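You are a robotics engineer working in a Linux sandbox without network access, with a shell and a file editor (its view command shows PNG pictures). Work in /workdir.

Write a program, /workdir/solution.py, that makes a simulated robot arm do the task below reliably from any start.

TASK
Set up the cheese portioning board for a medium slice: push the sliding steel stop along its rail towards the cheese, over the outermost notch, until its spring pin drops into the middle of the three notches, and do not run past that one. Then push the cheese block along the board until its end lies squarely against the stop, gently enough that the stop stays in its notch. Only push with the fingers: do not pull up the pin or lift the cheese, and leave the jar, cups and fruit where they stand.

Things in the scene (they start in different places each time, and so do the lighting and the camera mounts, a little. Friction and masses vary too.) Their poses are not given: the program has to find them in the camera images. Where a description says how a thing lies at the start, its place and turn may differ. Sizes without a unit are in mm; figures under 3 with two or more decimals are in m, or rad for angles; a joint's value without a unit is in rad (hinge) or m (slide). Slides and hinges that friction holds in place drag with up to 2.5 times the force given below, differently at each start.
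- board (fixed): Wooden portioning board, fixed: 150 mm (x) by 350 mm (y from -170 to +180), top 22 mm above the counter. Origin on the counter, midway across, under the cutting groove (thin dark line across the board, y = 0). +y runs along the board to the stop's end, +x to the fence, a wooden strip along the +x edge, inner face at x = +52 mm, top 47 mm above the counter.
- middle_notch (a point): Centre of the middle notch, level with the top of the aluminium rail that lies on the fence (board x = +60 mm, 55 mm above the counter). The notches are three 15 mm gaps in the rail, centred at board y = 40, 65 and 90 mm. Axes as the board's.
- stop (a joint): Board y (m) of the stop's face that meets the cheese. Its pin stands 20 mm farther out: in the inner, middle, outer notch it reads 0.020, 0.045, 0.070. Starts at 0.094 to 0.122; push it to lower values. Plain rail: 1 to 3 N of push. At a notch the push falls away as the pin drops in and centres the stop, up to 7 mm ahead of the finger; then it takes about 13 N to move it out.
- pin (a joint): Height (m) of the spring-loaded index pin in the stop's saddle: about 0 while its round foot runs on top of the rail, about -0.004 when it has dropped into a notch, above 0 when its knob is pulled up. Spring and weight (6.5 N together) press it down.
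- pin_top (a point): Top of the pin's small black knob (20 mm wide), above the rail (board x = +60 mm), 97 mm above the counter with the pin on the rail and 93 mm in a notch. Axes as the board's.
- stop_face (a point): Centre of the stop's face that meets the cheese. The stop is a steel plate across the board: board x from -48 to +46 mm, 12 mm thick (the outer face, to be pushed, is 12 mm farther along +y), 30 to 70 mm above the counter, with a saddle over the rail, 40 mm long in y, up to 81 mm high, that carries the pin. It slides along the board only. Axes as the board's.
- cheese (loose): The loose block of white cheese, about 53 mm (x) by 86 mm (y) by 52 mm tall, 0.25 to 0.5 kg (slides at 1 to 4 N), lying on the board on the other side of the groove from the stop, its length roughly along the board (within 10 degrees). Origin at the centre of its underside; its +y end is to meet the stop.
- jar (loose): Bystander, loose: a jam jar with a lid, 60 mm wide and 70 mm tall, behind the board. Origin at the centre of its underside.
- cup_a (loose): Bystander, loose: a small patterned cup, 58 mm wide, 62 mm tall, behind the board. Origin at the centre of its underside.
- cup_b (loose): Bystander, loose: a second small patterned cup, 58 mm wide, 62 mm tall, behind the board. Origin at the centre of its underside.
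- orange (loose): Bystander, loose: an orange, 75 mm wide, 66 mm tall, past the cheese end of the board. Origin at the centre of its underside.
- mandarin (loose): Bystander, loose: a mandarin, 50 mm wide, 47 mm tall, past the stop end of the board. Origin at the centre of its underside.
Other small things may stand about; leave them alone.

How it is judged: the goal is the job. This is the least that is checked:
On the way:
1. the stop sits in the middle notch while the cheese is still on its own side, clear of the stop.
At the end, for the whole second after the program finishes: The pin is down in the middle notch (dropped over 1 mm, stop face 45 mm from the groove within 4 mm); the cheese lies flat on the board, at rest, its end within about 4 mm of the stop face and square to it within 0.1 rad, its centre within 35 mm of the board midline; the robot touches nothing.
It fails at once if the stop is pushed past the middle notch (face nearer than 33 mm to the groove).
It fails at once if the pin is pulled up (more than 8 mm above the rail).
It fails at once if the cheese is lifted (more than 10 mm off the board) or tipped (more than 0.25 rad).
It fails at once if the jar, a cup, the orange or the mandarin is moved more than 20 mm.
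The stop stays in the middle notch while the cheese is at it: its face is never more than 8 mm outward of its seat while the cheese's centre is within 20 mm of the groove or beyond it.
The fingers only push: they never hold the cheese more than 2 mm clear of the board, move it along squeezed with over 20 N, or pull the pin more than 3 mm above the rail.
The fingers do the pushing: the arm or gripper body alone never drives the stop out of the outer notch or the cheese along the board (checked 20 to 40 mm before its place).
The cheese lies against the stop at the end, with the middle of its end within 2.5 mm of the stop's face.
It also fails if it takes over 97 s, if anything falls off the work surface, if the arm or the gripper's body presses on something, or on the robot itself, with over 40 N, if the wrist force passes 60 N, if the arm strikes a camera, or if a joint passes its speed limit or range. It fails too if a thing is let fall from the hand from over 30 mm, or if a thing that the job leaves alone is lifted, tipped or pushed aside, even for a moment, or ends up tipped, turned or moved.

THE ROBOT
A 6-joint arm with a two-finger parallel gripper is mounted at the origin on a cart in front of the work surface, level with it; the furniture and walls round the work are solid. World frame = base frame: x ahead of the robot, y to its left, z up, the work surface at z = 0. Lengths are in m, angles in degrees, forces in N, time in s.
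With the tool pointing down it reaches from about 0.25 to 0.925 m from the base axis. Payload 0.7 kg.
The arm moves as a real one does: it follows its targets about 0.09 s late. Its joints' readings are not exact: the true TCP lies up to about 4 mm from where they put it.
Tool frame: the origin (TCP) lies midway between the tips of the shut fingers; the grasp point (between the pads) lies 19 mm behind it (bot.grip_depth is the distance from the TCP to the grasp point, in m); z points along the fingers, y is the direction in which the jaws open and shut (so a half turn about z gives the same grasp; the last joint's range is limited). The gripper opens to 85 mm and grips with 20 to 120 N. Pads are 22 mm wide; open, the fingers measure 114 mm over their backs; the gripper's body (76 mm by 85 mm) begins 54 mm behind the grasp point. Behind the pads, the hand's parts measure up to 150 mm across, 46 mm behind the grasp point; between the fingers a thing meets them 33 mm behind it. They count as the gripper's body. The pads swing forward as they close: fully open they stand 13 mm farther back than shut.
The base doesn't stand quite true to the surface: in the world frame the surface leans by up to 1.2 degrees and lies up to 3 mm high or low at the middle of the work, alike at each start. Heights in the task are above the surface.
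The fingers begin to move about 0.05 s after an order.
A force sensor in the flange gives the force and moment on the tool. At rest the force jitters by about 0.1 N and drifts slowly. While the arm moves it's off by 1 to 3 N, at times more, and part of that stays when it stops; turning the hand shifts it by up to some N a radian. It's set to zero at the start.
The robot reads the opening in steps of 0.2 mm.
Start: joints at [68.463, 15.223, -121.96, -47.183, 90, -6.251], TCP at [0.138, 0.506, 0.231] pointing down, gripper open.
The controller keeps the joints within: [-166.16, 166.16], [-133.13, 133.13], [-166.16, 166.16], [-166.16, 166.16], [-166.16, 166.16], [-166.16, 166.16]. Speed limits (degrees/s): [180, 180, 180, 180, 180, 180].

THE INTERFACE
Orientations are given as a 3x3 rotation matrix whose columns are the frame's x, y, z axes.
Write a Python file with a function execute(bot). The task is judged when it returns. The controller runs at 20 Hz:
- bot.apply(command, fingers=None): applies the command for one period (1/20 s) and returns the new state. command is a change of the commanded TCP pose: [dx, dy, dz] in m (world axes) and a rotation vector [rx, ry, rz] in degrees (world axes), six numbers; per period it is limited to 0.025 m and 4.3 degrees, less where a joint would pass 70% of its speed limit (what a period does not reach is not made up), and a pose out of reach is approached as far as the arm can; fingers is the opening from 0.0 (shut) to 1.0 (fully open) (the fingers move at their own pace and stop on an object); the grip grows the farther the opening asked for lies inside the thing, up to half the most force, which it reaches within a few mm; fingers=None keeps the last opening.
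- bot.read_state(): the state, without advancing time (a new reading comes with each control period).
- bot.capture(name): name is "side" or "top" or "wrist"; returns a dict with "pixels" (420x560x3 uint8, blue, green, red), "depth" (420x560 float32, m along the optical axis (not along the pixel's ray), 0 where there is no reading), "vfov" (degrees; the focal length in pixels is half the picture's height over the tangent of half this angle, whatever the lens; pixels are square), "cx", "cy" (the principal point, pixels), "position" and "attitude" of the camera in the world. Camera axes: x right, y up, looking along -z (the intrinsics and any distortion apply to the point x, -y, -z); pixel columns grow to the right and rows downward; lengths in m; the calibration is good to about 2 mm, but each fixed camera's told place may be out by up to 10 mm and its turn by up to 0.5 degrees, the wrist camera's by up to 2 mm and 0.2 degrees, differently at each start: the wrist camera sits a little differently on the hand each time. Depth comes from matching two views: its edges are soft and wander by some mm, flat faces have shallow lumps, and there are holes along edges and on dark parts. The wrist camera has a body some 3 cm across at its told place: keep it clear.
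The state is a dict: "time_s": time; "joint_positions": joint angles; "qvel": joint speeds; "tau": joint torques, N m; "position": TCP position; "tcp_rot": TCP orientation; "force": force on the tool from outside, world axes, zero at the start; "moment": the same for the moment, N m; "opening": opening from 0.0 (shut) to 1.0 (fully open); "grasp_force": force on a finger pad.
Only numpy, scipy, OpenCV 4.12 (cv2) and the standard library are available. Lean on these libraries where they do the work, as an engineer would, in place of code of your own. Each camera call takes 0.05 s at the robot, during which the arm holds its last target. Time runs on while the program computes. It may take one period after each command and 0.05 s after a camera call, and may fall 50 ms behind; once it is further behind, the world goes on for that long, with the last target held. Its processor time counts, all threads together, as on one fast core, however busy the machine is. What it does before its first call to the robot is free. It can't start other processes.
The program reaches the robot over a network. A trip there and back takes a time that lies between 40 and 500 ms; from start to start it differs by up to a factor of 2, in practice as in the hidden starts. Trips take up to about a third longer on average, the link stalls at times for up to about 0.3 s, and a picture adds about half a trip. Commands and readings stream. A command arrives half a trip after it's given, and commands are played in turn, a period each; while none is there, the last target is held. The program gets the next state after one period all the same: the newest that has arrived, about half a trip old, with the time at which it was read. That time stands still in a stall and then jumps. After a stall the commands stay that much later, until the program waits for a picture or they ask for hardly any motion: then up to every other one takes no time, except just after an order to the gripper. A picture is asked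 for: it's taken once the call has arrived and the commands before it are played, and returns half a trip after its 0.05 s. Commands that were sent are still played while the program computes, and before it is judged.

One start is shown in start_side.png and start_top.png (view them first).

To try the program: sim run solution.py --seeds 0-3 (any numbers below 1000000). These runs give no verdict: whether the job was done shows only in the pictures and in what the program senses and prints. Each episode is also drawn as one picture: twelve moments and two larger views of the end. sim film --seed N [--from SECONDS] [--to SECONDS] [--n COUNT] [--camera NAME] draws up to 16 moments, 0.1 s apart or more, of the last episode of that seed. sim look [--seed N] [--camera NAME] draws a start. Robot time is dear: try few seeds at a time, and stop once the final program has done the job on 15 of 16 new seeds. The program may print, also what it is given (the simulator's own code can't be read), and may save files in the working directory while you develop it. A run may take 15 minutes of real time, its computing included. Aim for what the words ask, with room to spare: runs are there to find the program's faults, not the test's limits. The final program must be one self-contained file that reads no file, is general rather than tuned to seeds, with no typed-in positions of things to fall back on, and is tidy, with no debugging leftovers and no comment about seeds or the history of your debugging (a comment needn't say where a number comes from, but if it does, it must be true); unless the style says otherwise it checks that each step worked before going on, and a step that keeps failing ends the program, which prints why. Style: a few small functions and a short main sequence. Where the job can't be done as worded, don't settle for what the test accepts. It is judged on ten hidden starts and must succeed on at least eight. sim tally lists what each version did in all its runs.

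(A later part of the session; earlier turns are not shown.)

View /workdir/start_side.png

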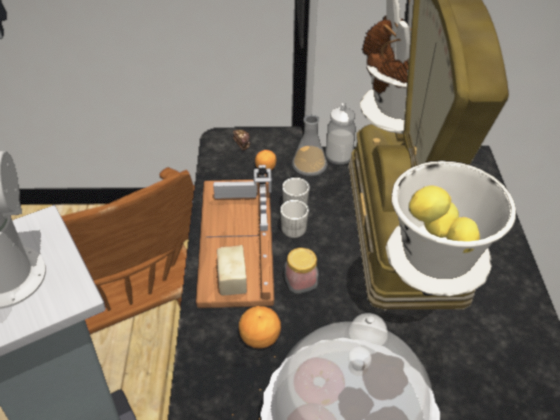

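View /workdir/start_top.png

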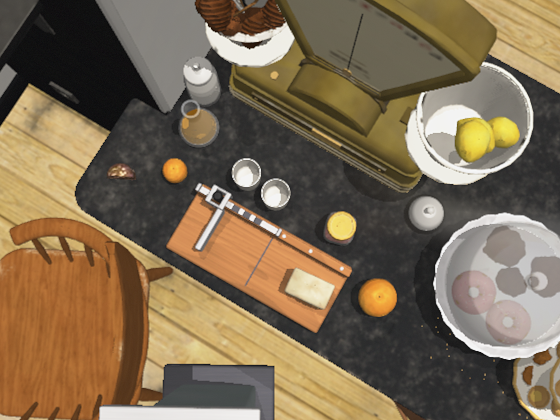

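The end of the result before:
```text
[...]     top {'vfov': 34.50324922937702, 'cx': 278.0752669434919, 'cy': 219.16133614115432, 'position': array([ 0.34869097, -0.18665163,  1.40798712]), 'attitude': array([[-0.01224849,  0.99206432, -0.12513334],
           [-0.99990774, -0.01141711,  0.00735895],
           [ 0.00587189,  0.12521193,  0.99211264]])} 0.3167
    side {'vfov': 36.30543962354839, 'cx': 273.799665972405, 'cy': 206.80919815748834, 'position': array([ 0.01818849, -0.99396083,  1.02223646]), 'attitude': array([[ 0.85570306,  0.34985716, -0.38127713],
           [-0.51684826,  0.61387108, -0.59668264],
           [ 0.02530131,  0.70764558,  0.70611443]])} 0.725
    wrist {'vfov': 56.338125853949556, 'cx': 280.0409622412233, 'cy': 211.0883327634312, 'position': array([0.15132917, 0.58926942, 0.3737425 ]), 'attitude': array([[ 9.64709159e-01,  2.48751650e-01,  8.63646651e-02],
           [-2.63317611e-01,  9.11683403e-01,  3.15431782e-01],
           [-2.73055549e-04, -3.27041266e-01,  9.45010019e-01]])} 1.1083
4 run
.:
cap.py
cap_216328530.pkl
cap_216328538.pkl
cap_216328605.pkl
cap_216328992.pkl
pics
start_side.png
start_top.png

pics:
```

```bash
cd /workdir; cat > v.py <<'E'
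import pickle,glob,cv2,numpy as np
fs=sorted(glob.glob('cap_*.pkl'))
rows=[]
for f in fs:
    d=pickle.load(open(f,'rb'))
    rows.append(np.hstack([d[n]['pixels'] for n in('top','side','wrist')]))
cv2.imwrite('a.png',np.vstack(rows))
def cloud(c):
    h,w=c['depth'].shape; f=h/2/np.tan(np.radians(c['vfov']/2))
    v,u=np.mgrid[:h,:w]; z=c['depth']
    P=np.stack([(u-c['cx'])/f*z,-(v-c['cy'])/f*z,-z],-1)
    return P@c['attitude'].T+c['position']
rows=[]
for f in fs[:2]:
    d=pickle.load(open(f,'rb'))
    r=[]
    for n in('top','side'):
        P=cloud(d[n]); im=cv2.applyColorMap(np.clip((P[...,2]+.02)/.13*255,0,255).astype(np.uint8),cv2.COLORMAP_TURBO); im[d[n]['depth']==0]=0
        r.append(cv2.resize(im,None,fx=1.5,fy=1.5,interpolation=0))
    rows.append(np.hstack(r))
cv2.imwrite('b.png',np.vstack(rows))
E
python3 v.py
```

View /workdir/a.png

View /workdir/b.png

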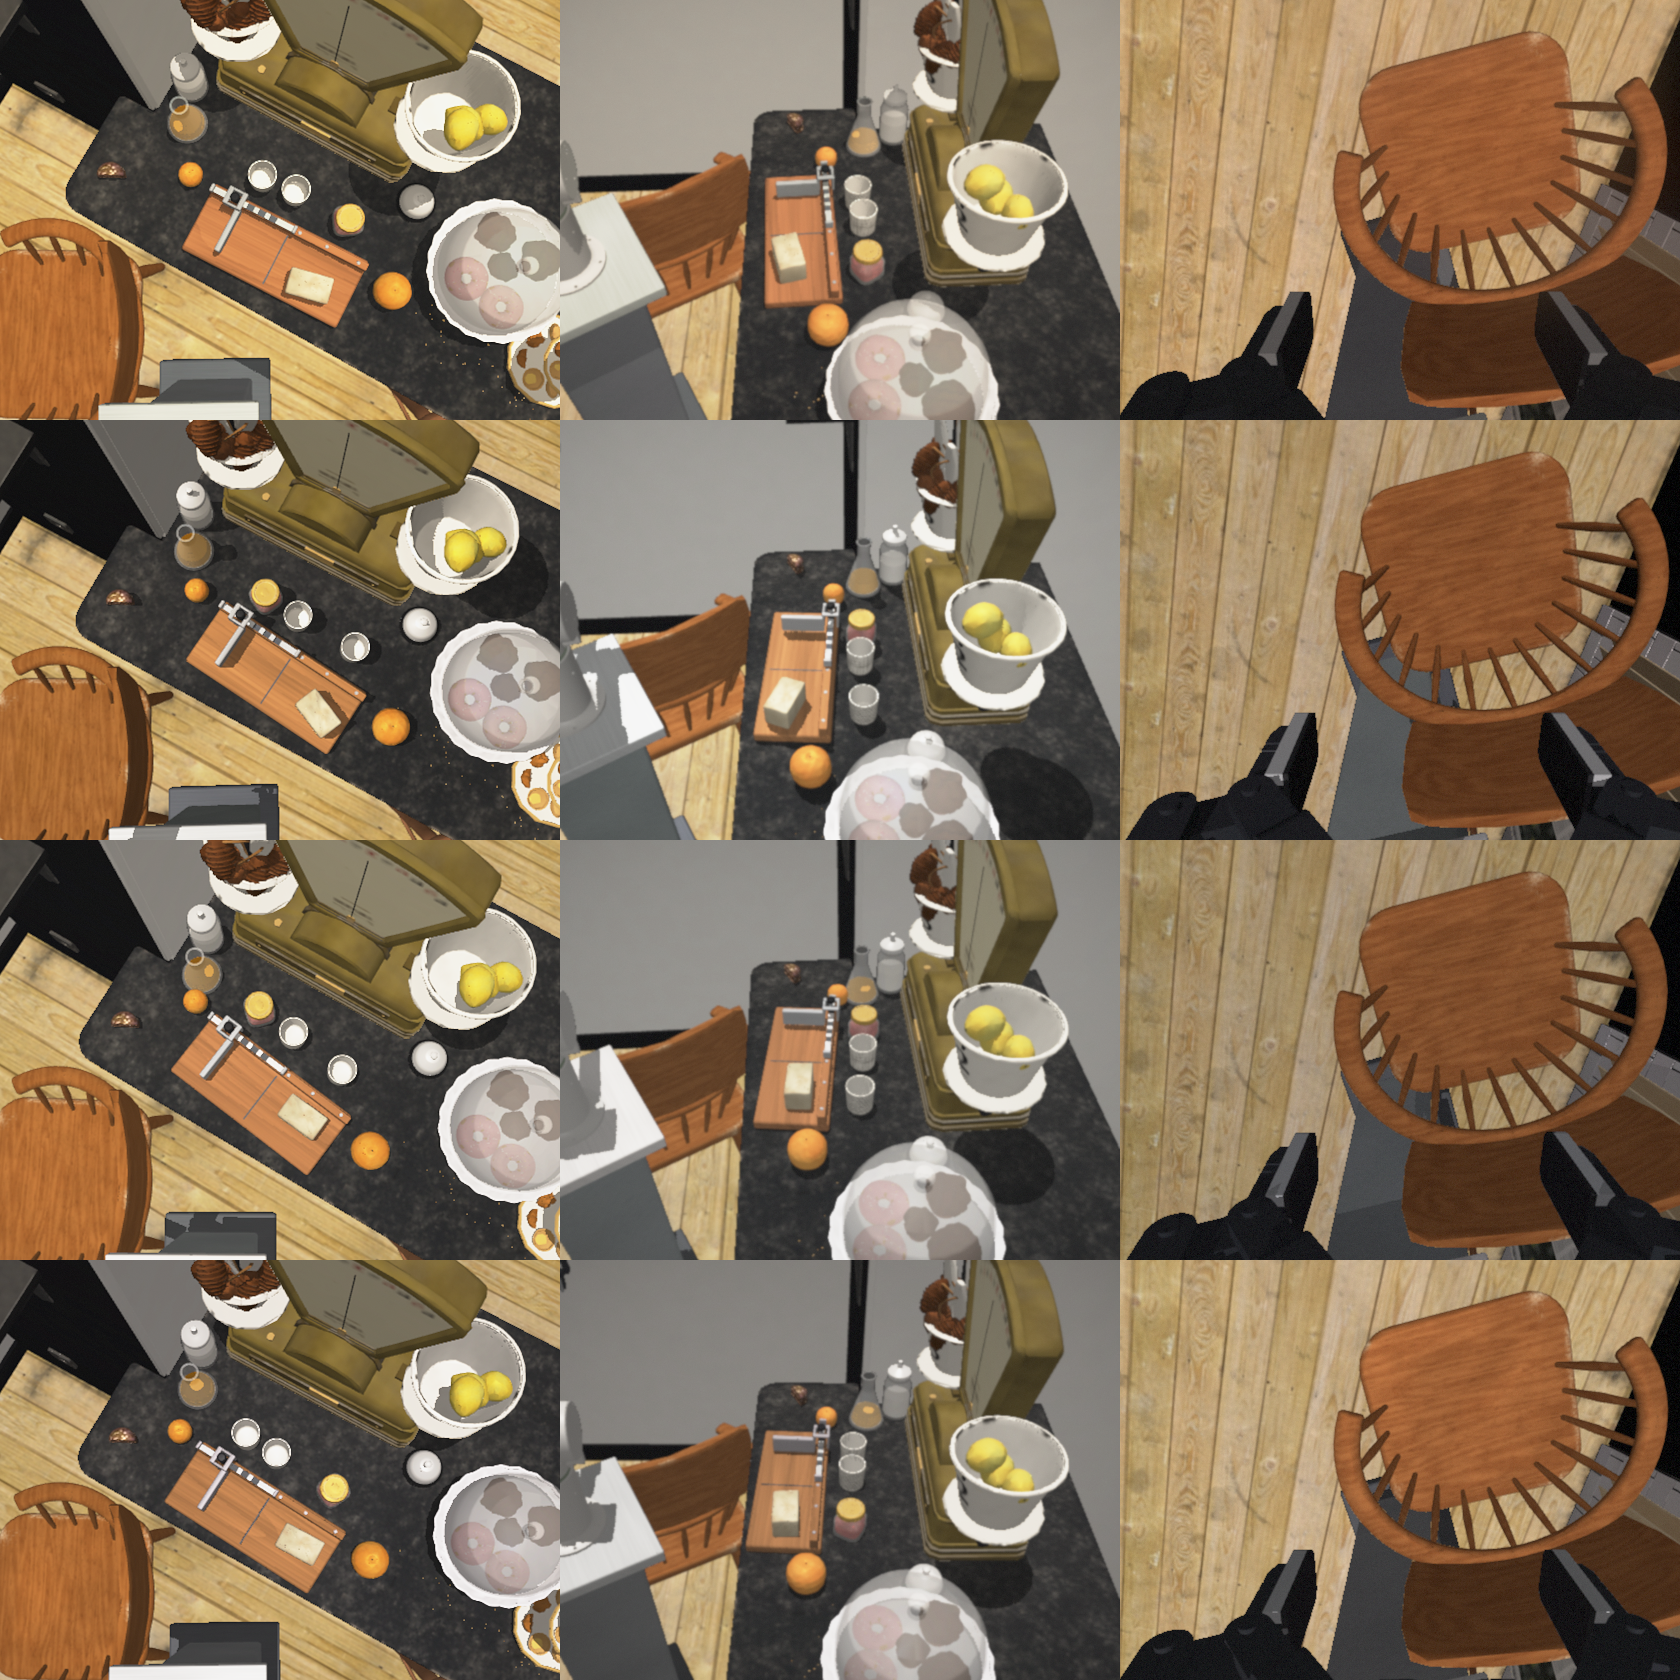

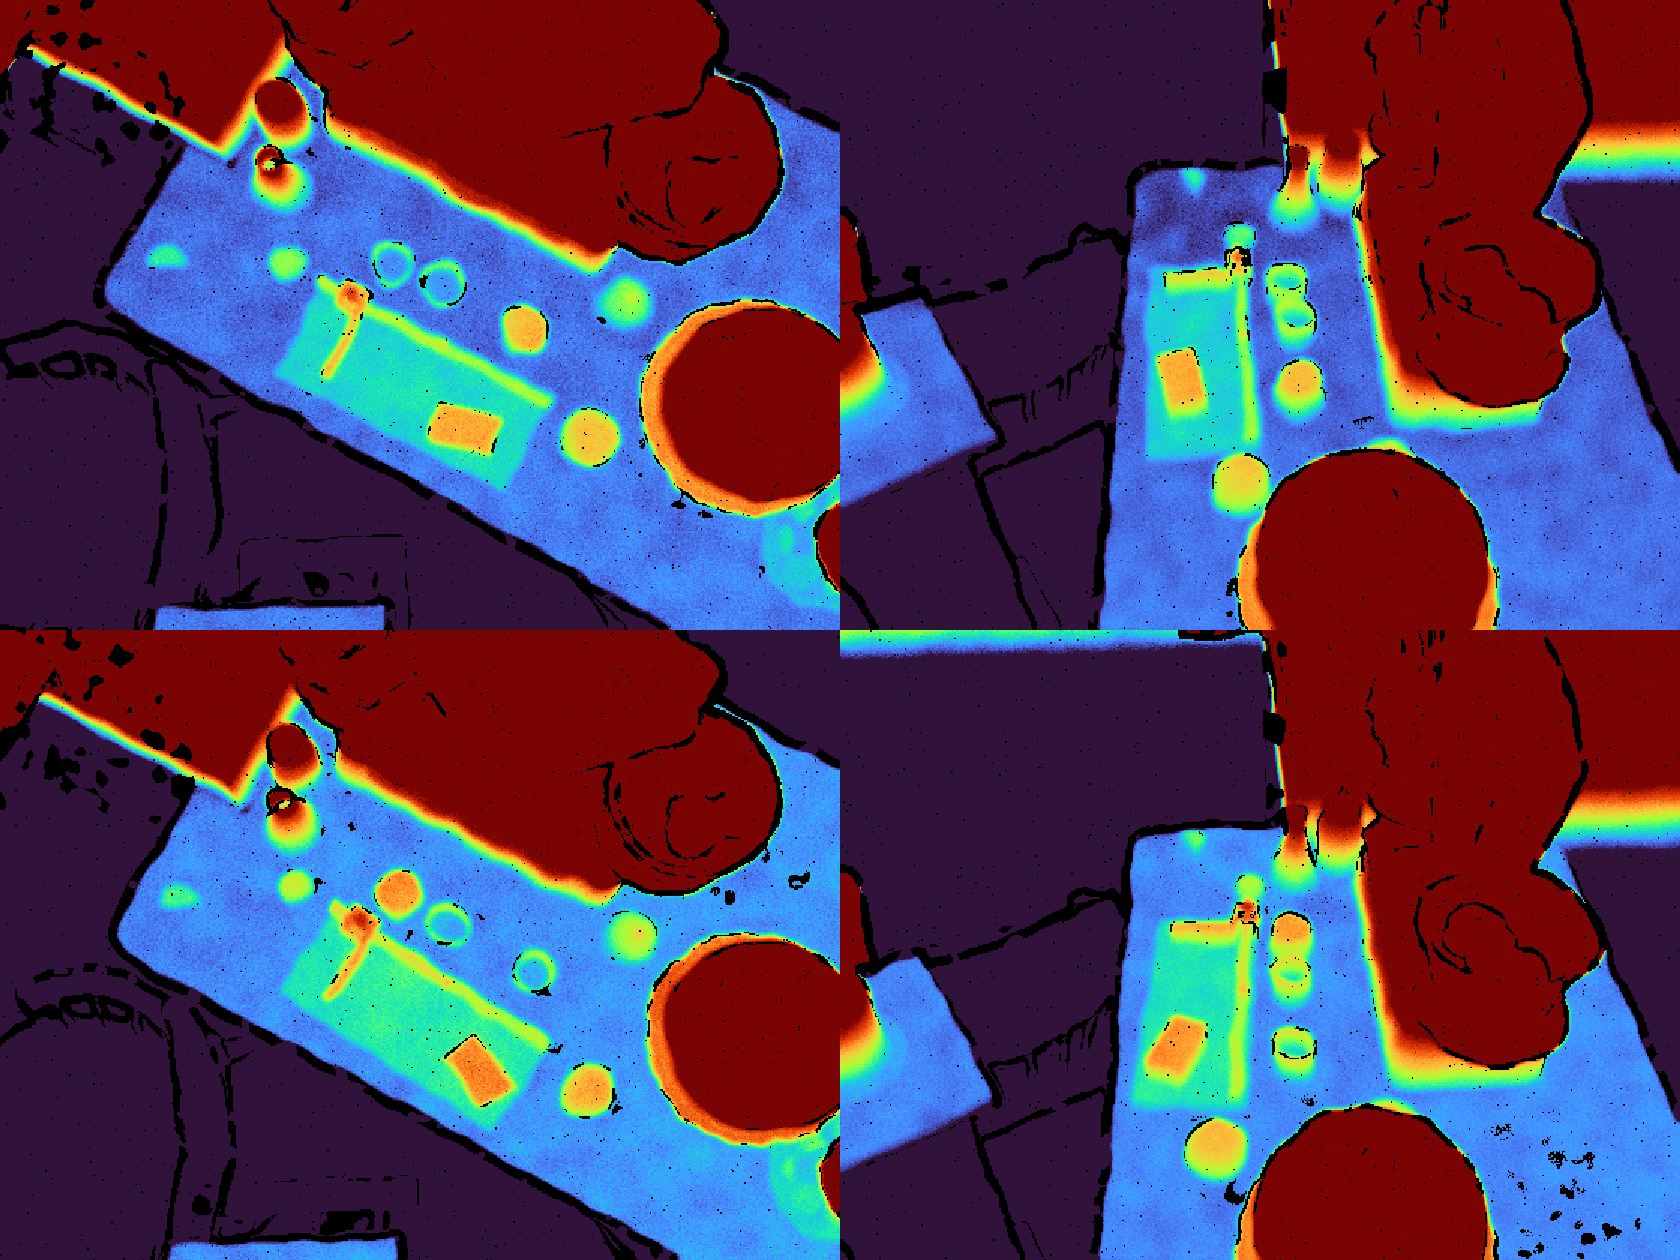

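```bash
cd /workdir; cat > v2.py <<'E'
import pickle,glob,cv2,numpy as np
exec(open('v.py').read().split("rows=[]\nfor f in fs[:2]")[0])
d=pickle.load(open(fs[0],'rb'))
P=np.vstack([cloud(d[n])[d[n]['depth']>0] for n in('top','side','wrist')])
H=np.full((550,700),-1.)
r=((1.0-P[:,0])/.002).astype(int); c=((.8-P[:,1])/.002).astype(int)
k=(r>=0)&(r<550)&(c>=0)&(c<700)
np.maximum.at(H,(r[k],c[k]),P[k,2])
im=cv2.applyColorMap(np.clip((H+.05)/.55*255,0,255).astype(np.uint8),cv2.COLORMAP_TURBO)
im=cv2.resize(im,None,fx=2,fy=2,interpolation=0)
for x in np.arange(0,1.01,.1):
    cv2.line(im,(0,int((1-x)*1000)),(1400,int((1-x)*1000)),(90,90,90)); cv2.putText(im,'%.1f'%x,(0,int((1-x)*1000)),0,.5,(255,255,255))
for y in np.arange(-.6,.81,.1):
    cv2.line(im,(int((.8-y)*1000),0),(int((.8-y)*1000),1100),(90,90,90)); cv2.putText(im,'%.1f'%y,(int((.8-y)*1000),1090),0,.5,(255,255,255))
cv2.imwrite('b.png',im)
for f in fs:
    d=pickle.load(open(f,'rb'))
    hsv=cv2.cvtColor(d['top']['pixels'],cv2.COLOR_BGR2HSV)
    print(hsv[260,250], cloud(d['top'])[260,250])
E
python3 v2.py
```

View /workdir/b.png

```text
[ 13 158 220] [ 0.42366297 -0.13552988  0.02413873]
[ 14 152 221] [ 0.44685064 -0.13207162  0.02923194]
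[ 13 149 204] [ 0.46110019 -0.12464487  0.02827499]
[ 14 147 181] [ 0.43981233 -0.13834892  0.02181472]
```

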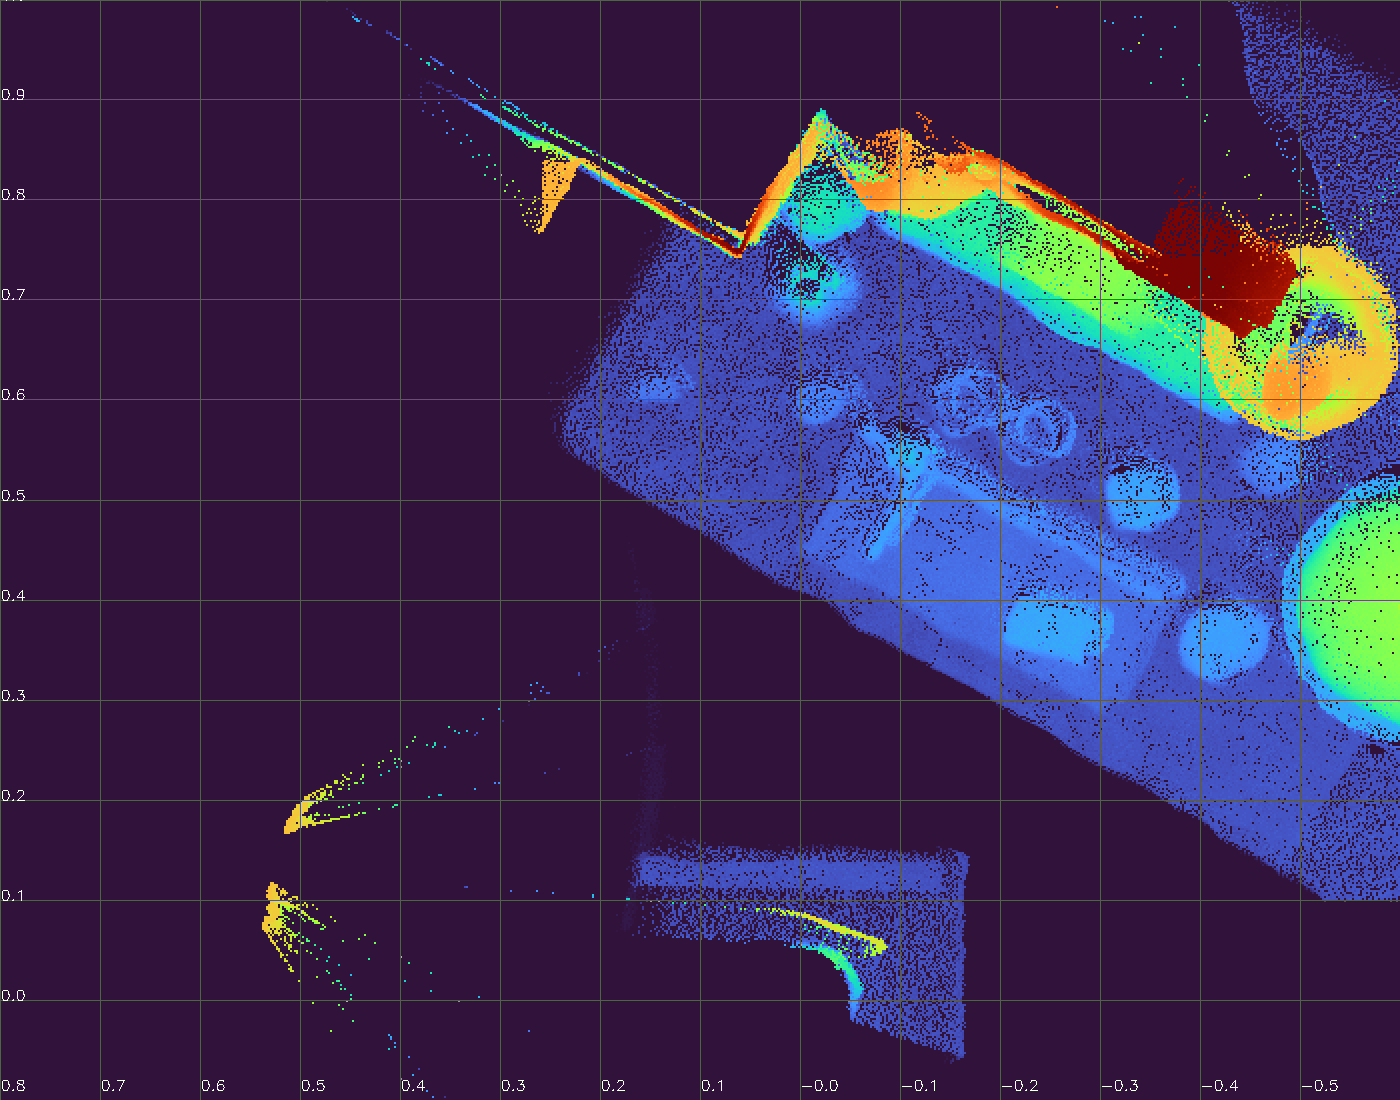

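```bash
cd /workdir; cat > base.py <<'E'
import cv2
import numpy as np
from scipy.spatial.transform import Rotation as Rot
DT=0.05
def cloud(c):
    h,w=c['depth'].shape; f=h/2/np.tan(np.radians(c['vfov']/2))
    v,u=np.mgrid[:h,:w]; z=c['depth']
    P=np.stack([(u-c['cx'])/f*z,-(v-c['cy'])/f*z,-z],-1)
    P=P@c['attitude'].T+c['position']; P[z<=0]=np.nan
    return P
def coarse(c):
    P=cloud(c); hsv=cv2.cvtColor(c['pixels'],cv2.COLOR_BGR2HSV)
    m=(hsv[...,0]<20)&(hsv[...,1]>70)&(P[...,2]>.005)&(P[...,2]<.06)
    m=cv2.morphologyEx(m.astype(np.uint8),cv2.MORPH_CLOSE,np.ones((3,3)))
    m=cv2.morphologyEx(m,cv2.MORPH_OPEN,np.ones((5,5)))
    n,lab,st,_=cv2.connectedComponentsWithStats(m)
    k=1+np.argmax(st[1:,4]); Q=P[(lab==k)&np.isfinite(P[...,2])]
    box=cv2.boxPoints(cv2.minAreaRect(Q[:,:2].astype(np.float32)))
    e=sorted([box[1]-box[0],box[2]-box[1]],key=np.linalg.norm)
    x=np.r_[e[0]/np.linalg.norm(e[0]),0]
    o=np.r_[box.mean(0),np.median(Q[:,2])-.022]
    y=np.cross([0,0,1],x); L=(P-o)@np.c_[x,y,[0,0,1]]
    h=[np.nanmedian(L[(abs(L[...,0]-s*.06)<.008)&(abs(L[...,1])<.15),2]) for s in(1,-1)]
    if h[1]>h[0]: x,y=-x,-y
    print('coarse',o,np.degrees(np.arctan2(x[1],x[0])),[np.linalg.norm(a) for a in e],h)
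    return o-.005*y,np.c_[x,y,[0,0,1]]
HAND=np.array([[0,1,0],[1,0,0],[0,0,-1.]])
class Arm:
    def __init__(s,bot):
        s.bot=bot; s.st=bot.read_state(); s.p=s.st['position'].copy(); s.R=s.st['tcp_rot'].copy(); s.log=[]
    def step(s,p,R,fingers=None):
        s.st=s.bot.apply(np.r_[p-s.p,Rot.from_matrix(R@s.R.T).as_rotvec(degrees=True)],fingers); s.p,s.R=p,R
        s.log.append((p,s.st))
    def move(s,p,R=None,v=.2,fingers=None):
        R=s.R if R is None else R
        p0,R0=s.p,s.R; rv=Rot.from_matrix(R@R0.T).as_rotvec()
        n=max(4,int(np.ceil(1.5*max(np.linalg.norm(p-p0)/v,np.linalg.norm(rv)/.8)/DT)))
        for t in np.arange(1,n+1)/n:
            a=t*t*(3-2*t); s.step(p0+a*(p-p0),Rot.from_rotvec(a*rv).as_matrix()@R0,fingers)
    def wait(s,t):
        for _ in range(round(t/DT)): s.step(s.p,s.R)
E
cat > t.py <<'E'
import pickle,glob
from base import *
for f in sorted(glob.glob('cap_*.pkl')): coarse(pickle.load(open(f,'rb'))['top'])
E
python3 t.py
cat base.py > e1.py; cat >> e1.py <<'E'
import pickle,time
def execute(bot):
    a=Arm(bot); d={'top':bot.capture('top')}
    o,B=coarse(d['top']); d['o'],d['B']=o,B
    a.move(np.array([.42,.25,.25]),v=.35)
    for i,(q,f) in enumerate([((0,.05,.22),1),((0,0,.25),1),((0,-.10,.14),.35),((0,-.16,.11),.35),((-.015,.03,.13),0),((-.015,.14,.12),0)]):
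        a.move(o+B@q,B@HAND,v=.25,fingers=f); a.wait(.6)
        d[i]=bot.capture('wrist'); a.wait(.05); d['s%d'%i]=a.st
        print(a.st['time_s'],(a.st['position']-a.p).round(4),a.st['joint_positions'].round(0),a.st['force'].round(1),a.st['opening'])
    d['side']=bot.capture('side')
    pickle.dump(d,open('w_%d.pkl'%(time.time()*1000%1e9),'wb'))
E
sim run e1.py --seeds 0-2; ls pics
```

```text
coarse [ 0.43445611 -0.18518758 -0.00073001] -28.20978 [np.float32(0.15323298), np.float32(0.354091)] [np.float64(0.04499083429455895), np.float64(0.021640050701029125)]
coarse [ 0.45485052 -0.18290418  0.00493984] -35.185013 [np.float32(0.15293694), np.float32(0.35753727)] [np.float64(0.04569553184523776), np.float64(0.021045442526818704)]
coarse [ 0.477902   -0.14447688  0.00482324] -37.35025 [np.float32(0.15346271), np.float32(0.35626867)] [np.float64(0.046982872048731285), np.float64(0.021473699900540245)]
coarse [ 0.44866636 -0.14690384  0.00253025] -33.167744 [np.float32(0.15297921), np.float32(0.35521844)] [np.float64(0.04757142932264211), np.float64(0.020600463642142276)]
seed 0: ran (15.47 s)
  peaks (forces smoothed over 0.04 s; joint_speed as a share of its limit): {'wrist_N': 1.72, 'joint_speed': 0.24}
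  printed:
    coarse [ 0.477902   -0.14447688  0.00482324] -37.35025 [np.float32(0.15346271), np.float32(0.35626867)] [np.float64(0.046982872048731285), np.float64(0.021473699900540245)]
    5.125 [0.0001 0.0002 0.0005] [ -18.   15. -124.  -49.   90.  -71.] [ 1.9 -0.6 -0.2] 1.0003747072599531
    6.4583 [ 0.0001 -0.0001  0.0005] [ -24.   10. -124.  -44.   90.  -77.] [ 2.8 -0.5 -0.8] 1.0003747072599531
    8.4167 [0.     0.0004 0.0005] [ -36.   22. -136.  -68.   90.  -88.] [ 2.4 -0.6  0.5] 0.35096018735362994
    9.9167 [-0.0005 -0.0004 -0.0002] [ -43.   27. -138.  -76.   90.  -96.] [ 2.5 -0.6  0.6] 0.35096018735362994
    12.0417 [0.0003 0.0008 0.0012] [ -20.   25. -133.  -68.   90.  -73.] [ 2.4 -0.9 -0.5] 0.0
    13.7667 [0.0001 0.0001 0.0003] [  -9.   30. -125.  -65.   90.  -62.] [ 2.2 -0.9  0.3] 0.0
seed 1: ran (15.74 s)
  peaks (forces smoothed over 0.04 s; joint_speed as a share of its limit): {'wrist_N': 1.55, 'joint_speed': 0.24}
  printed:
    coarse [ 0.43445611 -0.18518758 -0.00073001] -28.20978 [np.float32(0.15323298), np.float32(0.354091)] [np.float64(0.04499083429455895), np.float64(0.021640050701029125)]
    5.35 [0.0001 0.0002 0.0006] [ -25.   12. -130.  -52.   90.  -86.] [-1.   0.3  0.5] 1.0003747072599531
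    6.6917 [ 0.0001 -0.0002  0.0006] [ -31.    8. -128.  -46.   90.  -92.] [-0.5  0.4  0. ] 1.0003747072599531
    8.6417 [0.0002 0.0003 0.0006] [ -43.   23. -136.  -69.   90. -105.] [-1.  -0.1  0.7] 0.35096018735362994
    10.1 [-0.0006 -0.0001 -0.0003] [ -50.   29. -135.  -75.   90. -111.] [-1.3  0.2 -0.1] 0.35096018735362994
    12.2583 [0.0003 0.0007 0.0007] [ -27.   24. -139.  -73.   90.  -89.] [-0.9 -0.7 -0.2] 0.0
    13.9667 [ 0.0001 -0.0001  0.0005] [ -14.   28. -135.  -72.   90.  -75.] [-0.7 -0.1 -0.3] 0.0
seed 2: ran (16.1 s)
  peaks (forces smoothed over 0.04 s; joint_speed as a share of its limit): {'wrist_N': 1.66, 'joint_speed': 0.23}
  printed:
    coarse [ 0.45485052 -0.18290418  0.00493984] -35.185013 [np.float32(0.15293694), np.float32(0.35753727)] [np.float64(0.04569553184523776), np.float64(0.021045442526818704)]
    5.4333 [0.0001 0.0002 0.0006] [ -23.   14. -126.  -49.   90.  -78.] [ 0.3 -0.3  0.3] 1.0003747072599531
    6.8417 [ 0.     -0.0002  0.0006] [ -29.    9. -125.  -44.   90.  -84.] [ 0.1 -0.7 -0.5] 1.0003747072599531
    8.775 [0.0002 0.0003 0.0006] [ -41.   23. -135.  -68.   90.  -96.] [ 0.2 -1.3  0.2] 0.35096018735362994
    10.3083 [-0.0005 -0.0001 -0.0001] [ -48.   28. -136.  -74.   90. -103.] [ 0.  -0.2  0.5] 0.35096018735362994
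    12.5167 [0.0002 0.0008 0.0005] [ -25.   25. -135.  -70.   90.  -80.] [-0.1 -1.2 -0.2] 0.0
    14.3 [ 0.0001 -0.      0.0005] [ -13.   29. -129.  -67.   90.  -68.] [ 0.6 -0.8 -0.2] 0.0
seed 0 drawn, picture: /workdir/pics/film_7_0.png
seed 1 drawn, picture: /workdir/pics/film_7_1.png
seed 2 drawn, picture: /workdir/pics/film_7_2.png
3 run
film_7_0.png
film_7_1.png
film_7_2.png
```

```bash
cd /workdir; cat > v3.py <<'E'
import pickle,glob
from base import *
fs=sorted(glob.glob('w_*.pkl'))
d=pickle.load(open(fs[0],'rb'))
ims=[d[i]['pixels'] for i in range(6)]
cv2.imwrite('a.png',np.vstack([np.hstack(ims[:3]),np.hstack(ims[3:])]))
ims=[]
for i in range(6):
    z=(cloud(d[i])-d['o'])[...,2]
    im=cv2.applyColorMap(np.clip(np.nan_to_num(z+.01)/.11*255,0,255).astype(np.uint8),cv2.COLORMAP_TURBO); im[np.isnan(z)]=0; ims.append(im)
cv2.imwrite('b.png',np.vstack([np.hstack(ims[:3]),np.hstack(ims[3:])]))
E
python3 v3.py
```

View /workdir/a.png

View /workdir/b.png

View /workdir/pics/film_7_0.png

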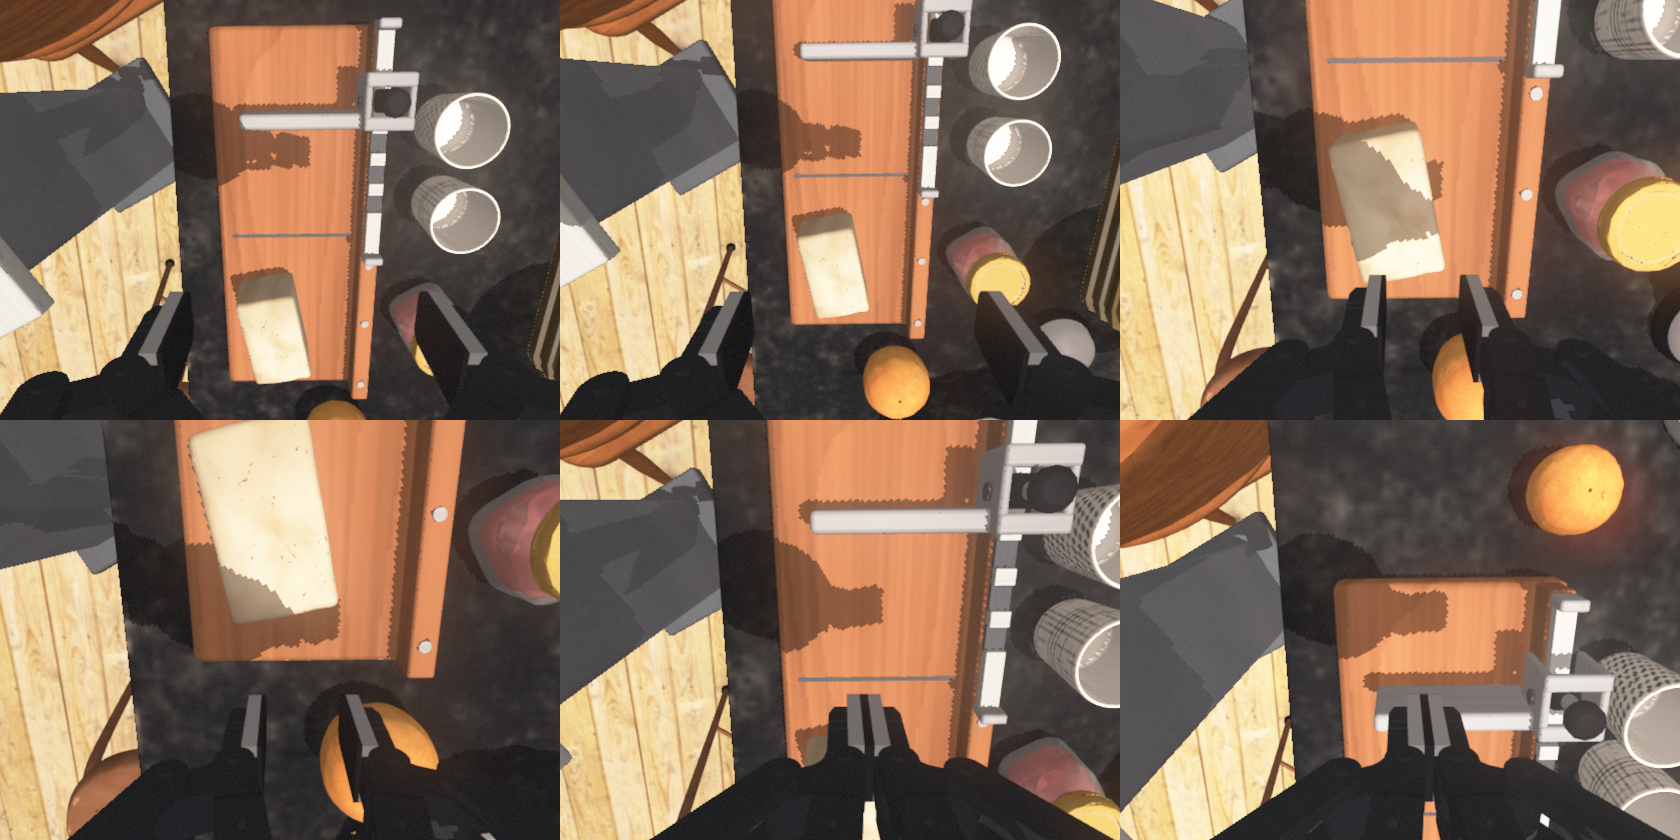

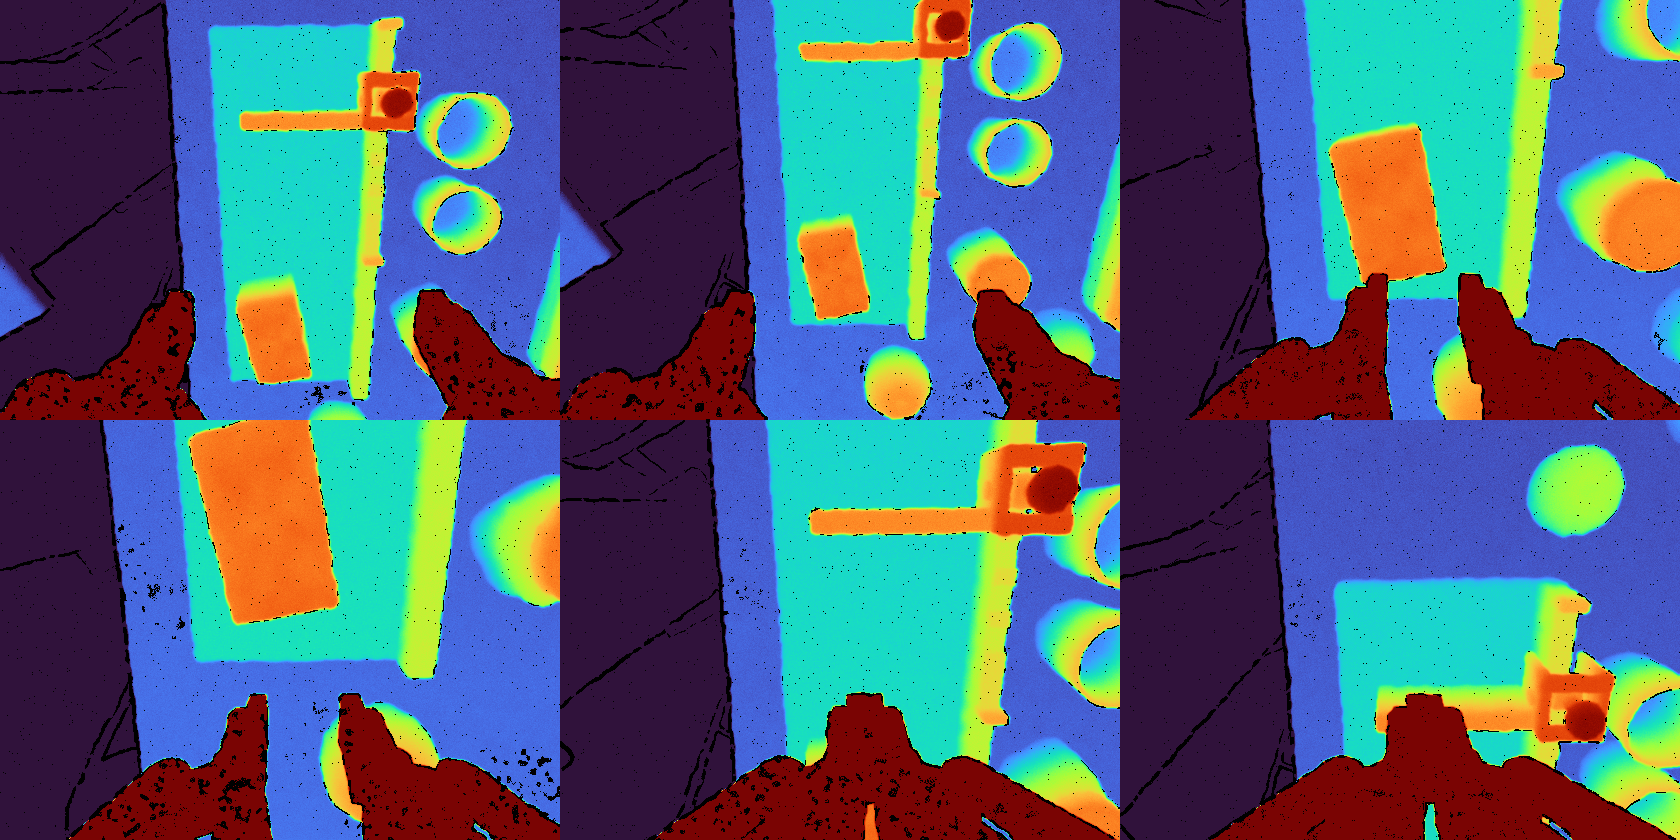

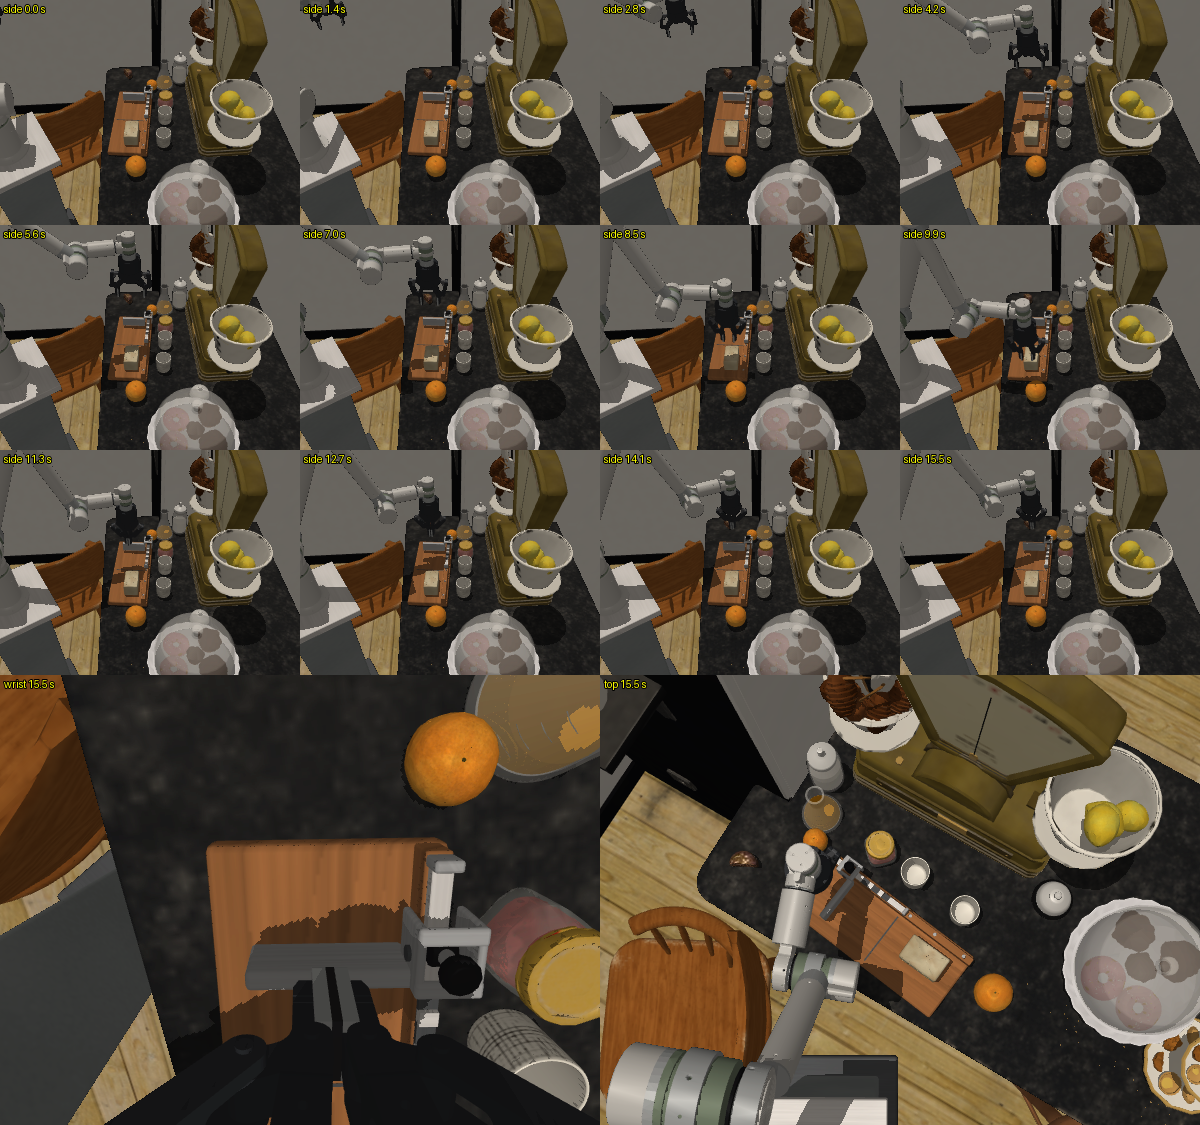

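```bash
cd /workdir; cat > per.py <<'E'
from base import *
from scipy import ndimage, optimize
def flat(c,o,B,z,xs,ys):
    X,Y=np.meshgrid(xs,ys); P=np.stack([X,Y,np.full_like(X,z)],-1)@B.T+o
    C=(P-c['position'])@c['attitude']; f=210/np.tan(np.radians(c['vfov']/2))
    u=c['cx']+f*C[...,0]/-C[...,2]; v=c['cy']-f*C[...,1]/-C[...,2]
    return cv2.remap(c['pixels'],u.astype('f4'),v.astype('f4'),cv2.INTER_LINEAR)
def rfit(A,b,s):
    return optimize.least_squares(lambda k:A@k-b,np.linalg.lstsq(A,b,rcond=None)[0],jac=lambda k:A,loss='cauchy',f_scale=s).x
def refine(c,o,B):
    L=(cloud(c)[::3,::3]-o)@B
    Q=L[(abs(L[...,0]+.01)<.05)&(abs(L[...,1])<.155)&(abs(L[...,2]-.022)<.015)]
    k=rfit(np.c_[Q[:,:2],np.ones(len(Q))],Q[:,2],.001)
    o=o+B[:,2]*(k[2]-.022); B=B@Rot.from_rotvec([k[1],-k[0],0]).as_matrix()
    xs=np.arange(-.10,-.05,.0005); ys=np.arange(-.14,.16,.002)
    im=flat(c,o,B,.022,xs,ys).astype(float); w=(im[...,2]-im[...,0])/(im[...,2]+im[...,0]+20)
    e=xs[np.argmax(ndimage.gaussian_filter1d(w,2,axis=1,order=1),1)]
    k2=rfit(np.c_[ys,np.ones(len(ys))],e,.0005)
    o=o+B[:,0]*(k2[1]+.075); B=B@Rot.from_rotvec([0,0,-k2[0]]).as_matrix()
    g=groove(c,o,B)
    return o+g*B[:,1],B
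def groove(c,o,B):
    xs=np.arange(-.06,.04,.001); ys=np.arange(-.025,.025,.00025)
    im=flat(c,o,B,.022,xs,ys).astype(float); w=(im[...,2]-im[...,0])/(im[...,2]+im[...,0]+20)
    p=ndimage.gaussian_filter1d(np.median(w,1),3,order=2)
    return ys[np.argmax(p)]
if __name__=='__main__':
  import pickle,glob
  np.set_printoptions(precision=2,suppress=True)
  for f in sorted(glob.glob('w_*.pkl')):
    d=pickle.load(open(f,'rb'))
    o,B=refine(d[0],d['o'],d['B']); o1,B1=refine(d[1],d['o'],d['B'])
    print(f,(o-d['o'])@B*1e3,Rot.from_matrix(d['B'].T@B).as_rotvec(degrees=True),B[:,2]*57,'|',(o1-o)@B*1e3,Rot.from_matrix(B.T@B1).as_rotvec(degrees=True))
    print(' groove',[round(groove(d[i],o,B)*1e3,2) for i in(0,1,2,4)])
    for i in range(6):
        L=(cloud(d[i])-o)@B*1e3
        b=L[(abs(L[...,0]+10)<50)&(abs(L[...,1])<155)&(abs(L[...,2]-22)<8)]
        S=L[(abs(L[...,0])<35)&(L[...,1]>20)&(L[...,1]<160)&(abs(L[...,2]-70)<5)]
        C=L[(abs(L[...,0]+10)<55)&(L[...,1]<10)&(L[...,1]>-175)&(abs(L[...,2]-74)<6)]
        print('  ',i,'board z %.1f'%np.median(b[:,2]),'stop',np.percentile(S[:,1],[2,50,98]) if len(S) else 0,np.median(S[:,2]).round(1) if len(S) else 0,end=' ')
        if len(C)>500: print('cheese',np.hstack(cv2.minAreaRect(C[:,:2].astype('f4'))),np.median(C[:,2]).round(1),end='')
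        K=L[(abs(L[...,0]-60)<12)&(L[...,1]>20)&(L[...,1]<160)&(abs(L[...,2]-95)<7)]
        if len(K): print(' knob',np.median(K,0),end='')
        print()
    xs=np.arange(-.1,.1,.0005); ys=np.arange(.2,-.2,-.0005)
    ims=[flat(d[i],o,B,z,xs,ys) for i,z in((0,.022),(0,.055),(4,.07),(2,.074))]
    for im in ims:
        for y in(0,40,65,90,180,-170): cv2.line(im,(0,400-2*y),(60,400-2*y),(0,255,0));cv2.line(im,(335,400-2*y),(400,400-2*y),(0,255,0))
        for x in(-75,52,60): cv2.line(im,(200+2*x,0),(200+2*x,60),(0,255,0))
    cv2.imwrite('r%s.png'%f[-7:-4],np.hstack(ims))
  cv2.imwrite('a.png',np.hstack(ims))
E
python3 per.py
```

View /workdir/a.png

```text
w_216483427.pkl [ 9.4  -6.85  2.01] [-0.51  0.16  0.52] [ 0.38  0.37 57.  ] | [-0.28  0.   -0.03] [-0.06 -0.03  0.  ]
 groove [np.float64(0.0), np.float64(0.0), np.float64(0.25), np.float64(-0.25)]
   0 board z 22.0 stop [103.44 108.94 113.91] 69.5 cheese [-23.85 -83.44  50.21  86.68  12.05] 71.6 knob [ 58.68 122.48  95.57]
   1 board z 21.9 stop [102.63 107.74 113.29] 69.5 cheese [-24.07 -82.67  49.9   86.27  10.07] 71.5 knob [ 58.16 121.97  95.75]
   2 board z 22.4 stop 0 0 cheese [ -14.23 -107.28   72.94  147.08   27.52] 72.0
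   3 board z 22.6 stop 0 0 cheese [ -17.07 -108.22   66.49  137.93    6.95] 72.2
   4 board z 22.3 stop [103.19 108.64 113.65] 70.0  knob [ 56.92 122.48  96.  ]
   5 board z 22.3 stop [102.6  110.94 119.61] 69.7  knob [ 57.98 124.82  95.58]
w_216483637.pkl [-5.61 -8.9  -5.39] [-0.5   0.    0.52] [ 0.29  0.41 57.  ] | [-0.17  0.5  -0.15] [0.05 0.03 0.  ]
 groove [np.float64(0.0), np.float64(0.5), np.float64(1.0), np.float64(-0.25)]
   0 board z 22.0 stop [108.56 114.13 119.26] 69.7 cheese [ -17.21 -108.88   88.49   51.32   70.66] 71.7 knob [ 59.06 127.54  96.17]
   1 board z 21.9 stop [108.35 113.41 118.77] 69.6 cheese [ -17.58 -107.67   87.45   49.3    70.41] 71.5 knob [ 59.26 127.83  95.93]
   2 board z 22.7 stop 0 0 cheese [  -1.2  -116.51   93.32   89.99   69.34] 72.3
   3 board z 23.0 stop 0 0 cheese [   1.1  -119.95   97.01   96.39   71.05] 72.7
   4 board z 22.7 stop [108.44 113.82 119.06] 70.5  knob [ 57.67 127.72  96.75]
   5 board z 22.6 stop [108.48 117.33 121.54] 69.8  knob [ 58.24 129.58  96.3 ]
w_216485536.pkl [-5.48 -4.88 -3.58] [-0.53  0.15  0.87] [ 0.44  0.33 57.  ] | [-0.46  0.26 -0.06] [ 0.01  0.07 -0.01]
 groove [np.float64(0.0), np.float64(0.25), np.float64(0.5), np.float64(0.0)]
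   0 board z 22.0 stop [108.29 113.88 118.76] 69.5 cheese [ 10.11 -91.22  50.53  86.55   1.21] 71.4 knob [ 59.05 127.72  95.68]
   1 board z 21.9 stop [107.58 112.73 118.27] 69.4 cheese [ 10.25 -90.92  51.24  85.05   1.09] 71.4 knob [ 58.18 127.15  95.59]
   2 board z 22.3 stop 0 0 cheese [  13.79 -110.81   59.44  125.45    1.52] 71.8
   3 board z 22.5 stop 0 0 cheese [   8.26 -111.37  127.02   54.33   88.43] 72.0
   4 board z 22.2 stop [108.06 113.42 118.49] 69.8  knob [ 57.96 127.36  95.86]
   5 board z 22.2 stop [108.23 116.57 120.95] 69.4  knob [ 58.07 129.85  95.41]
```

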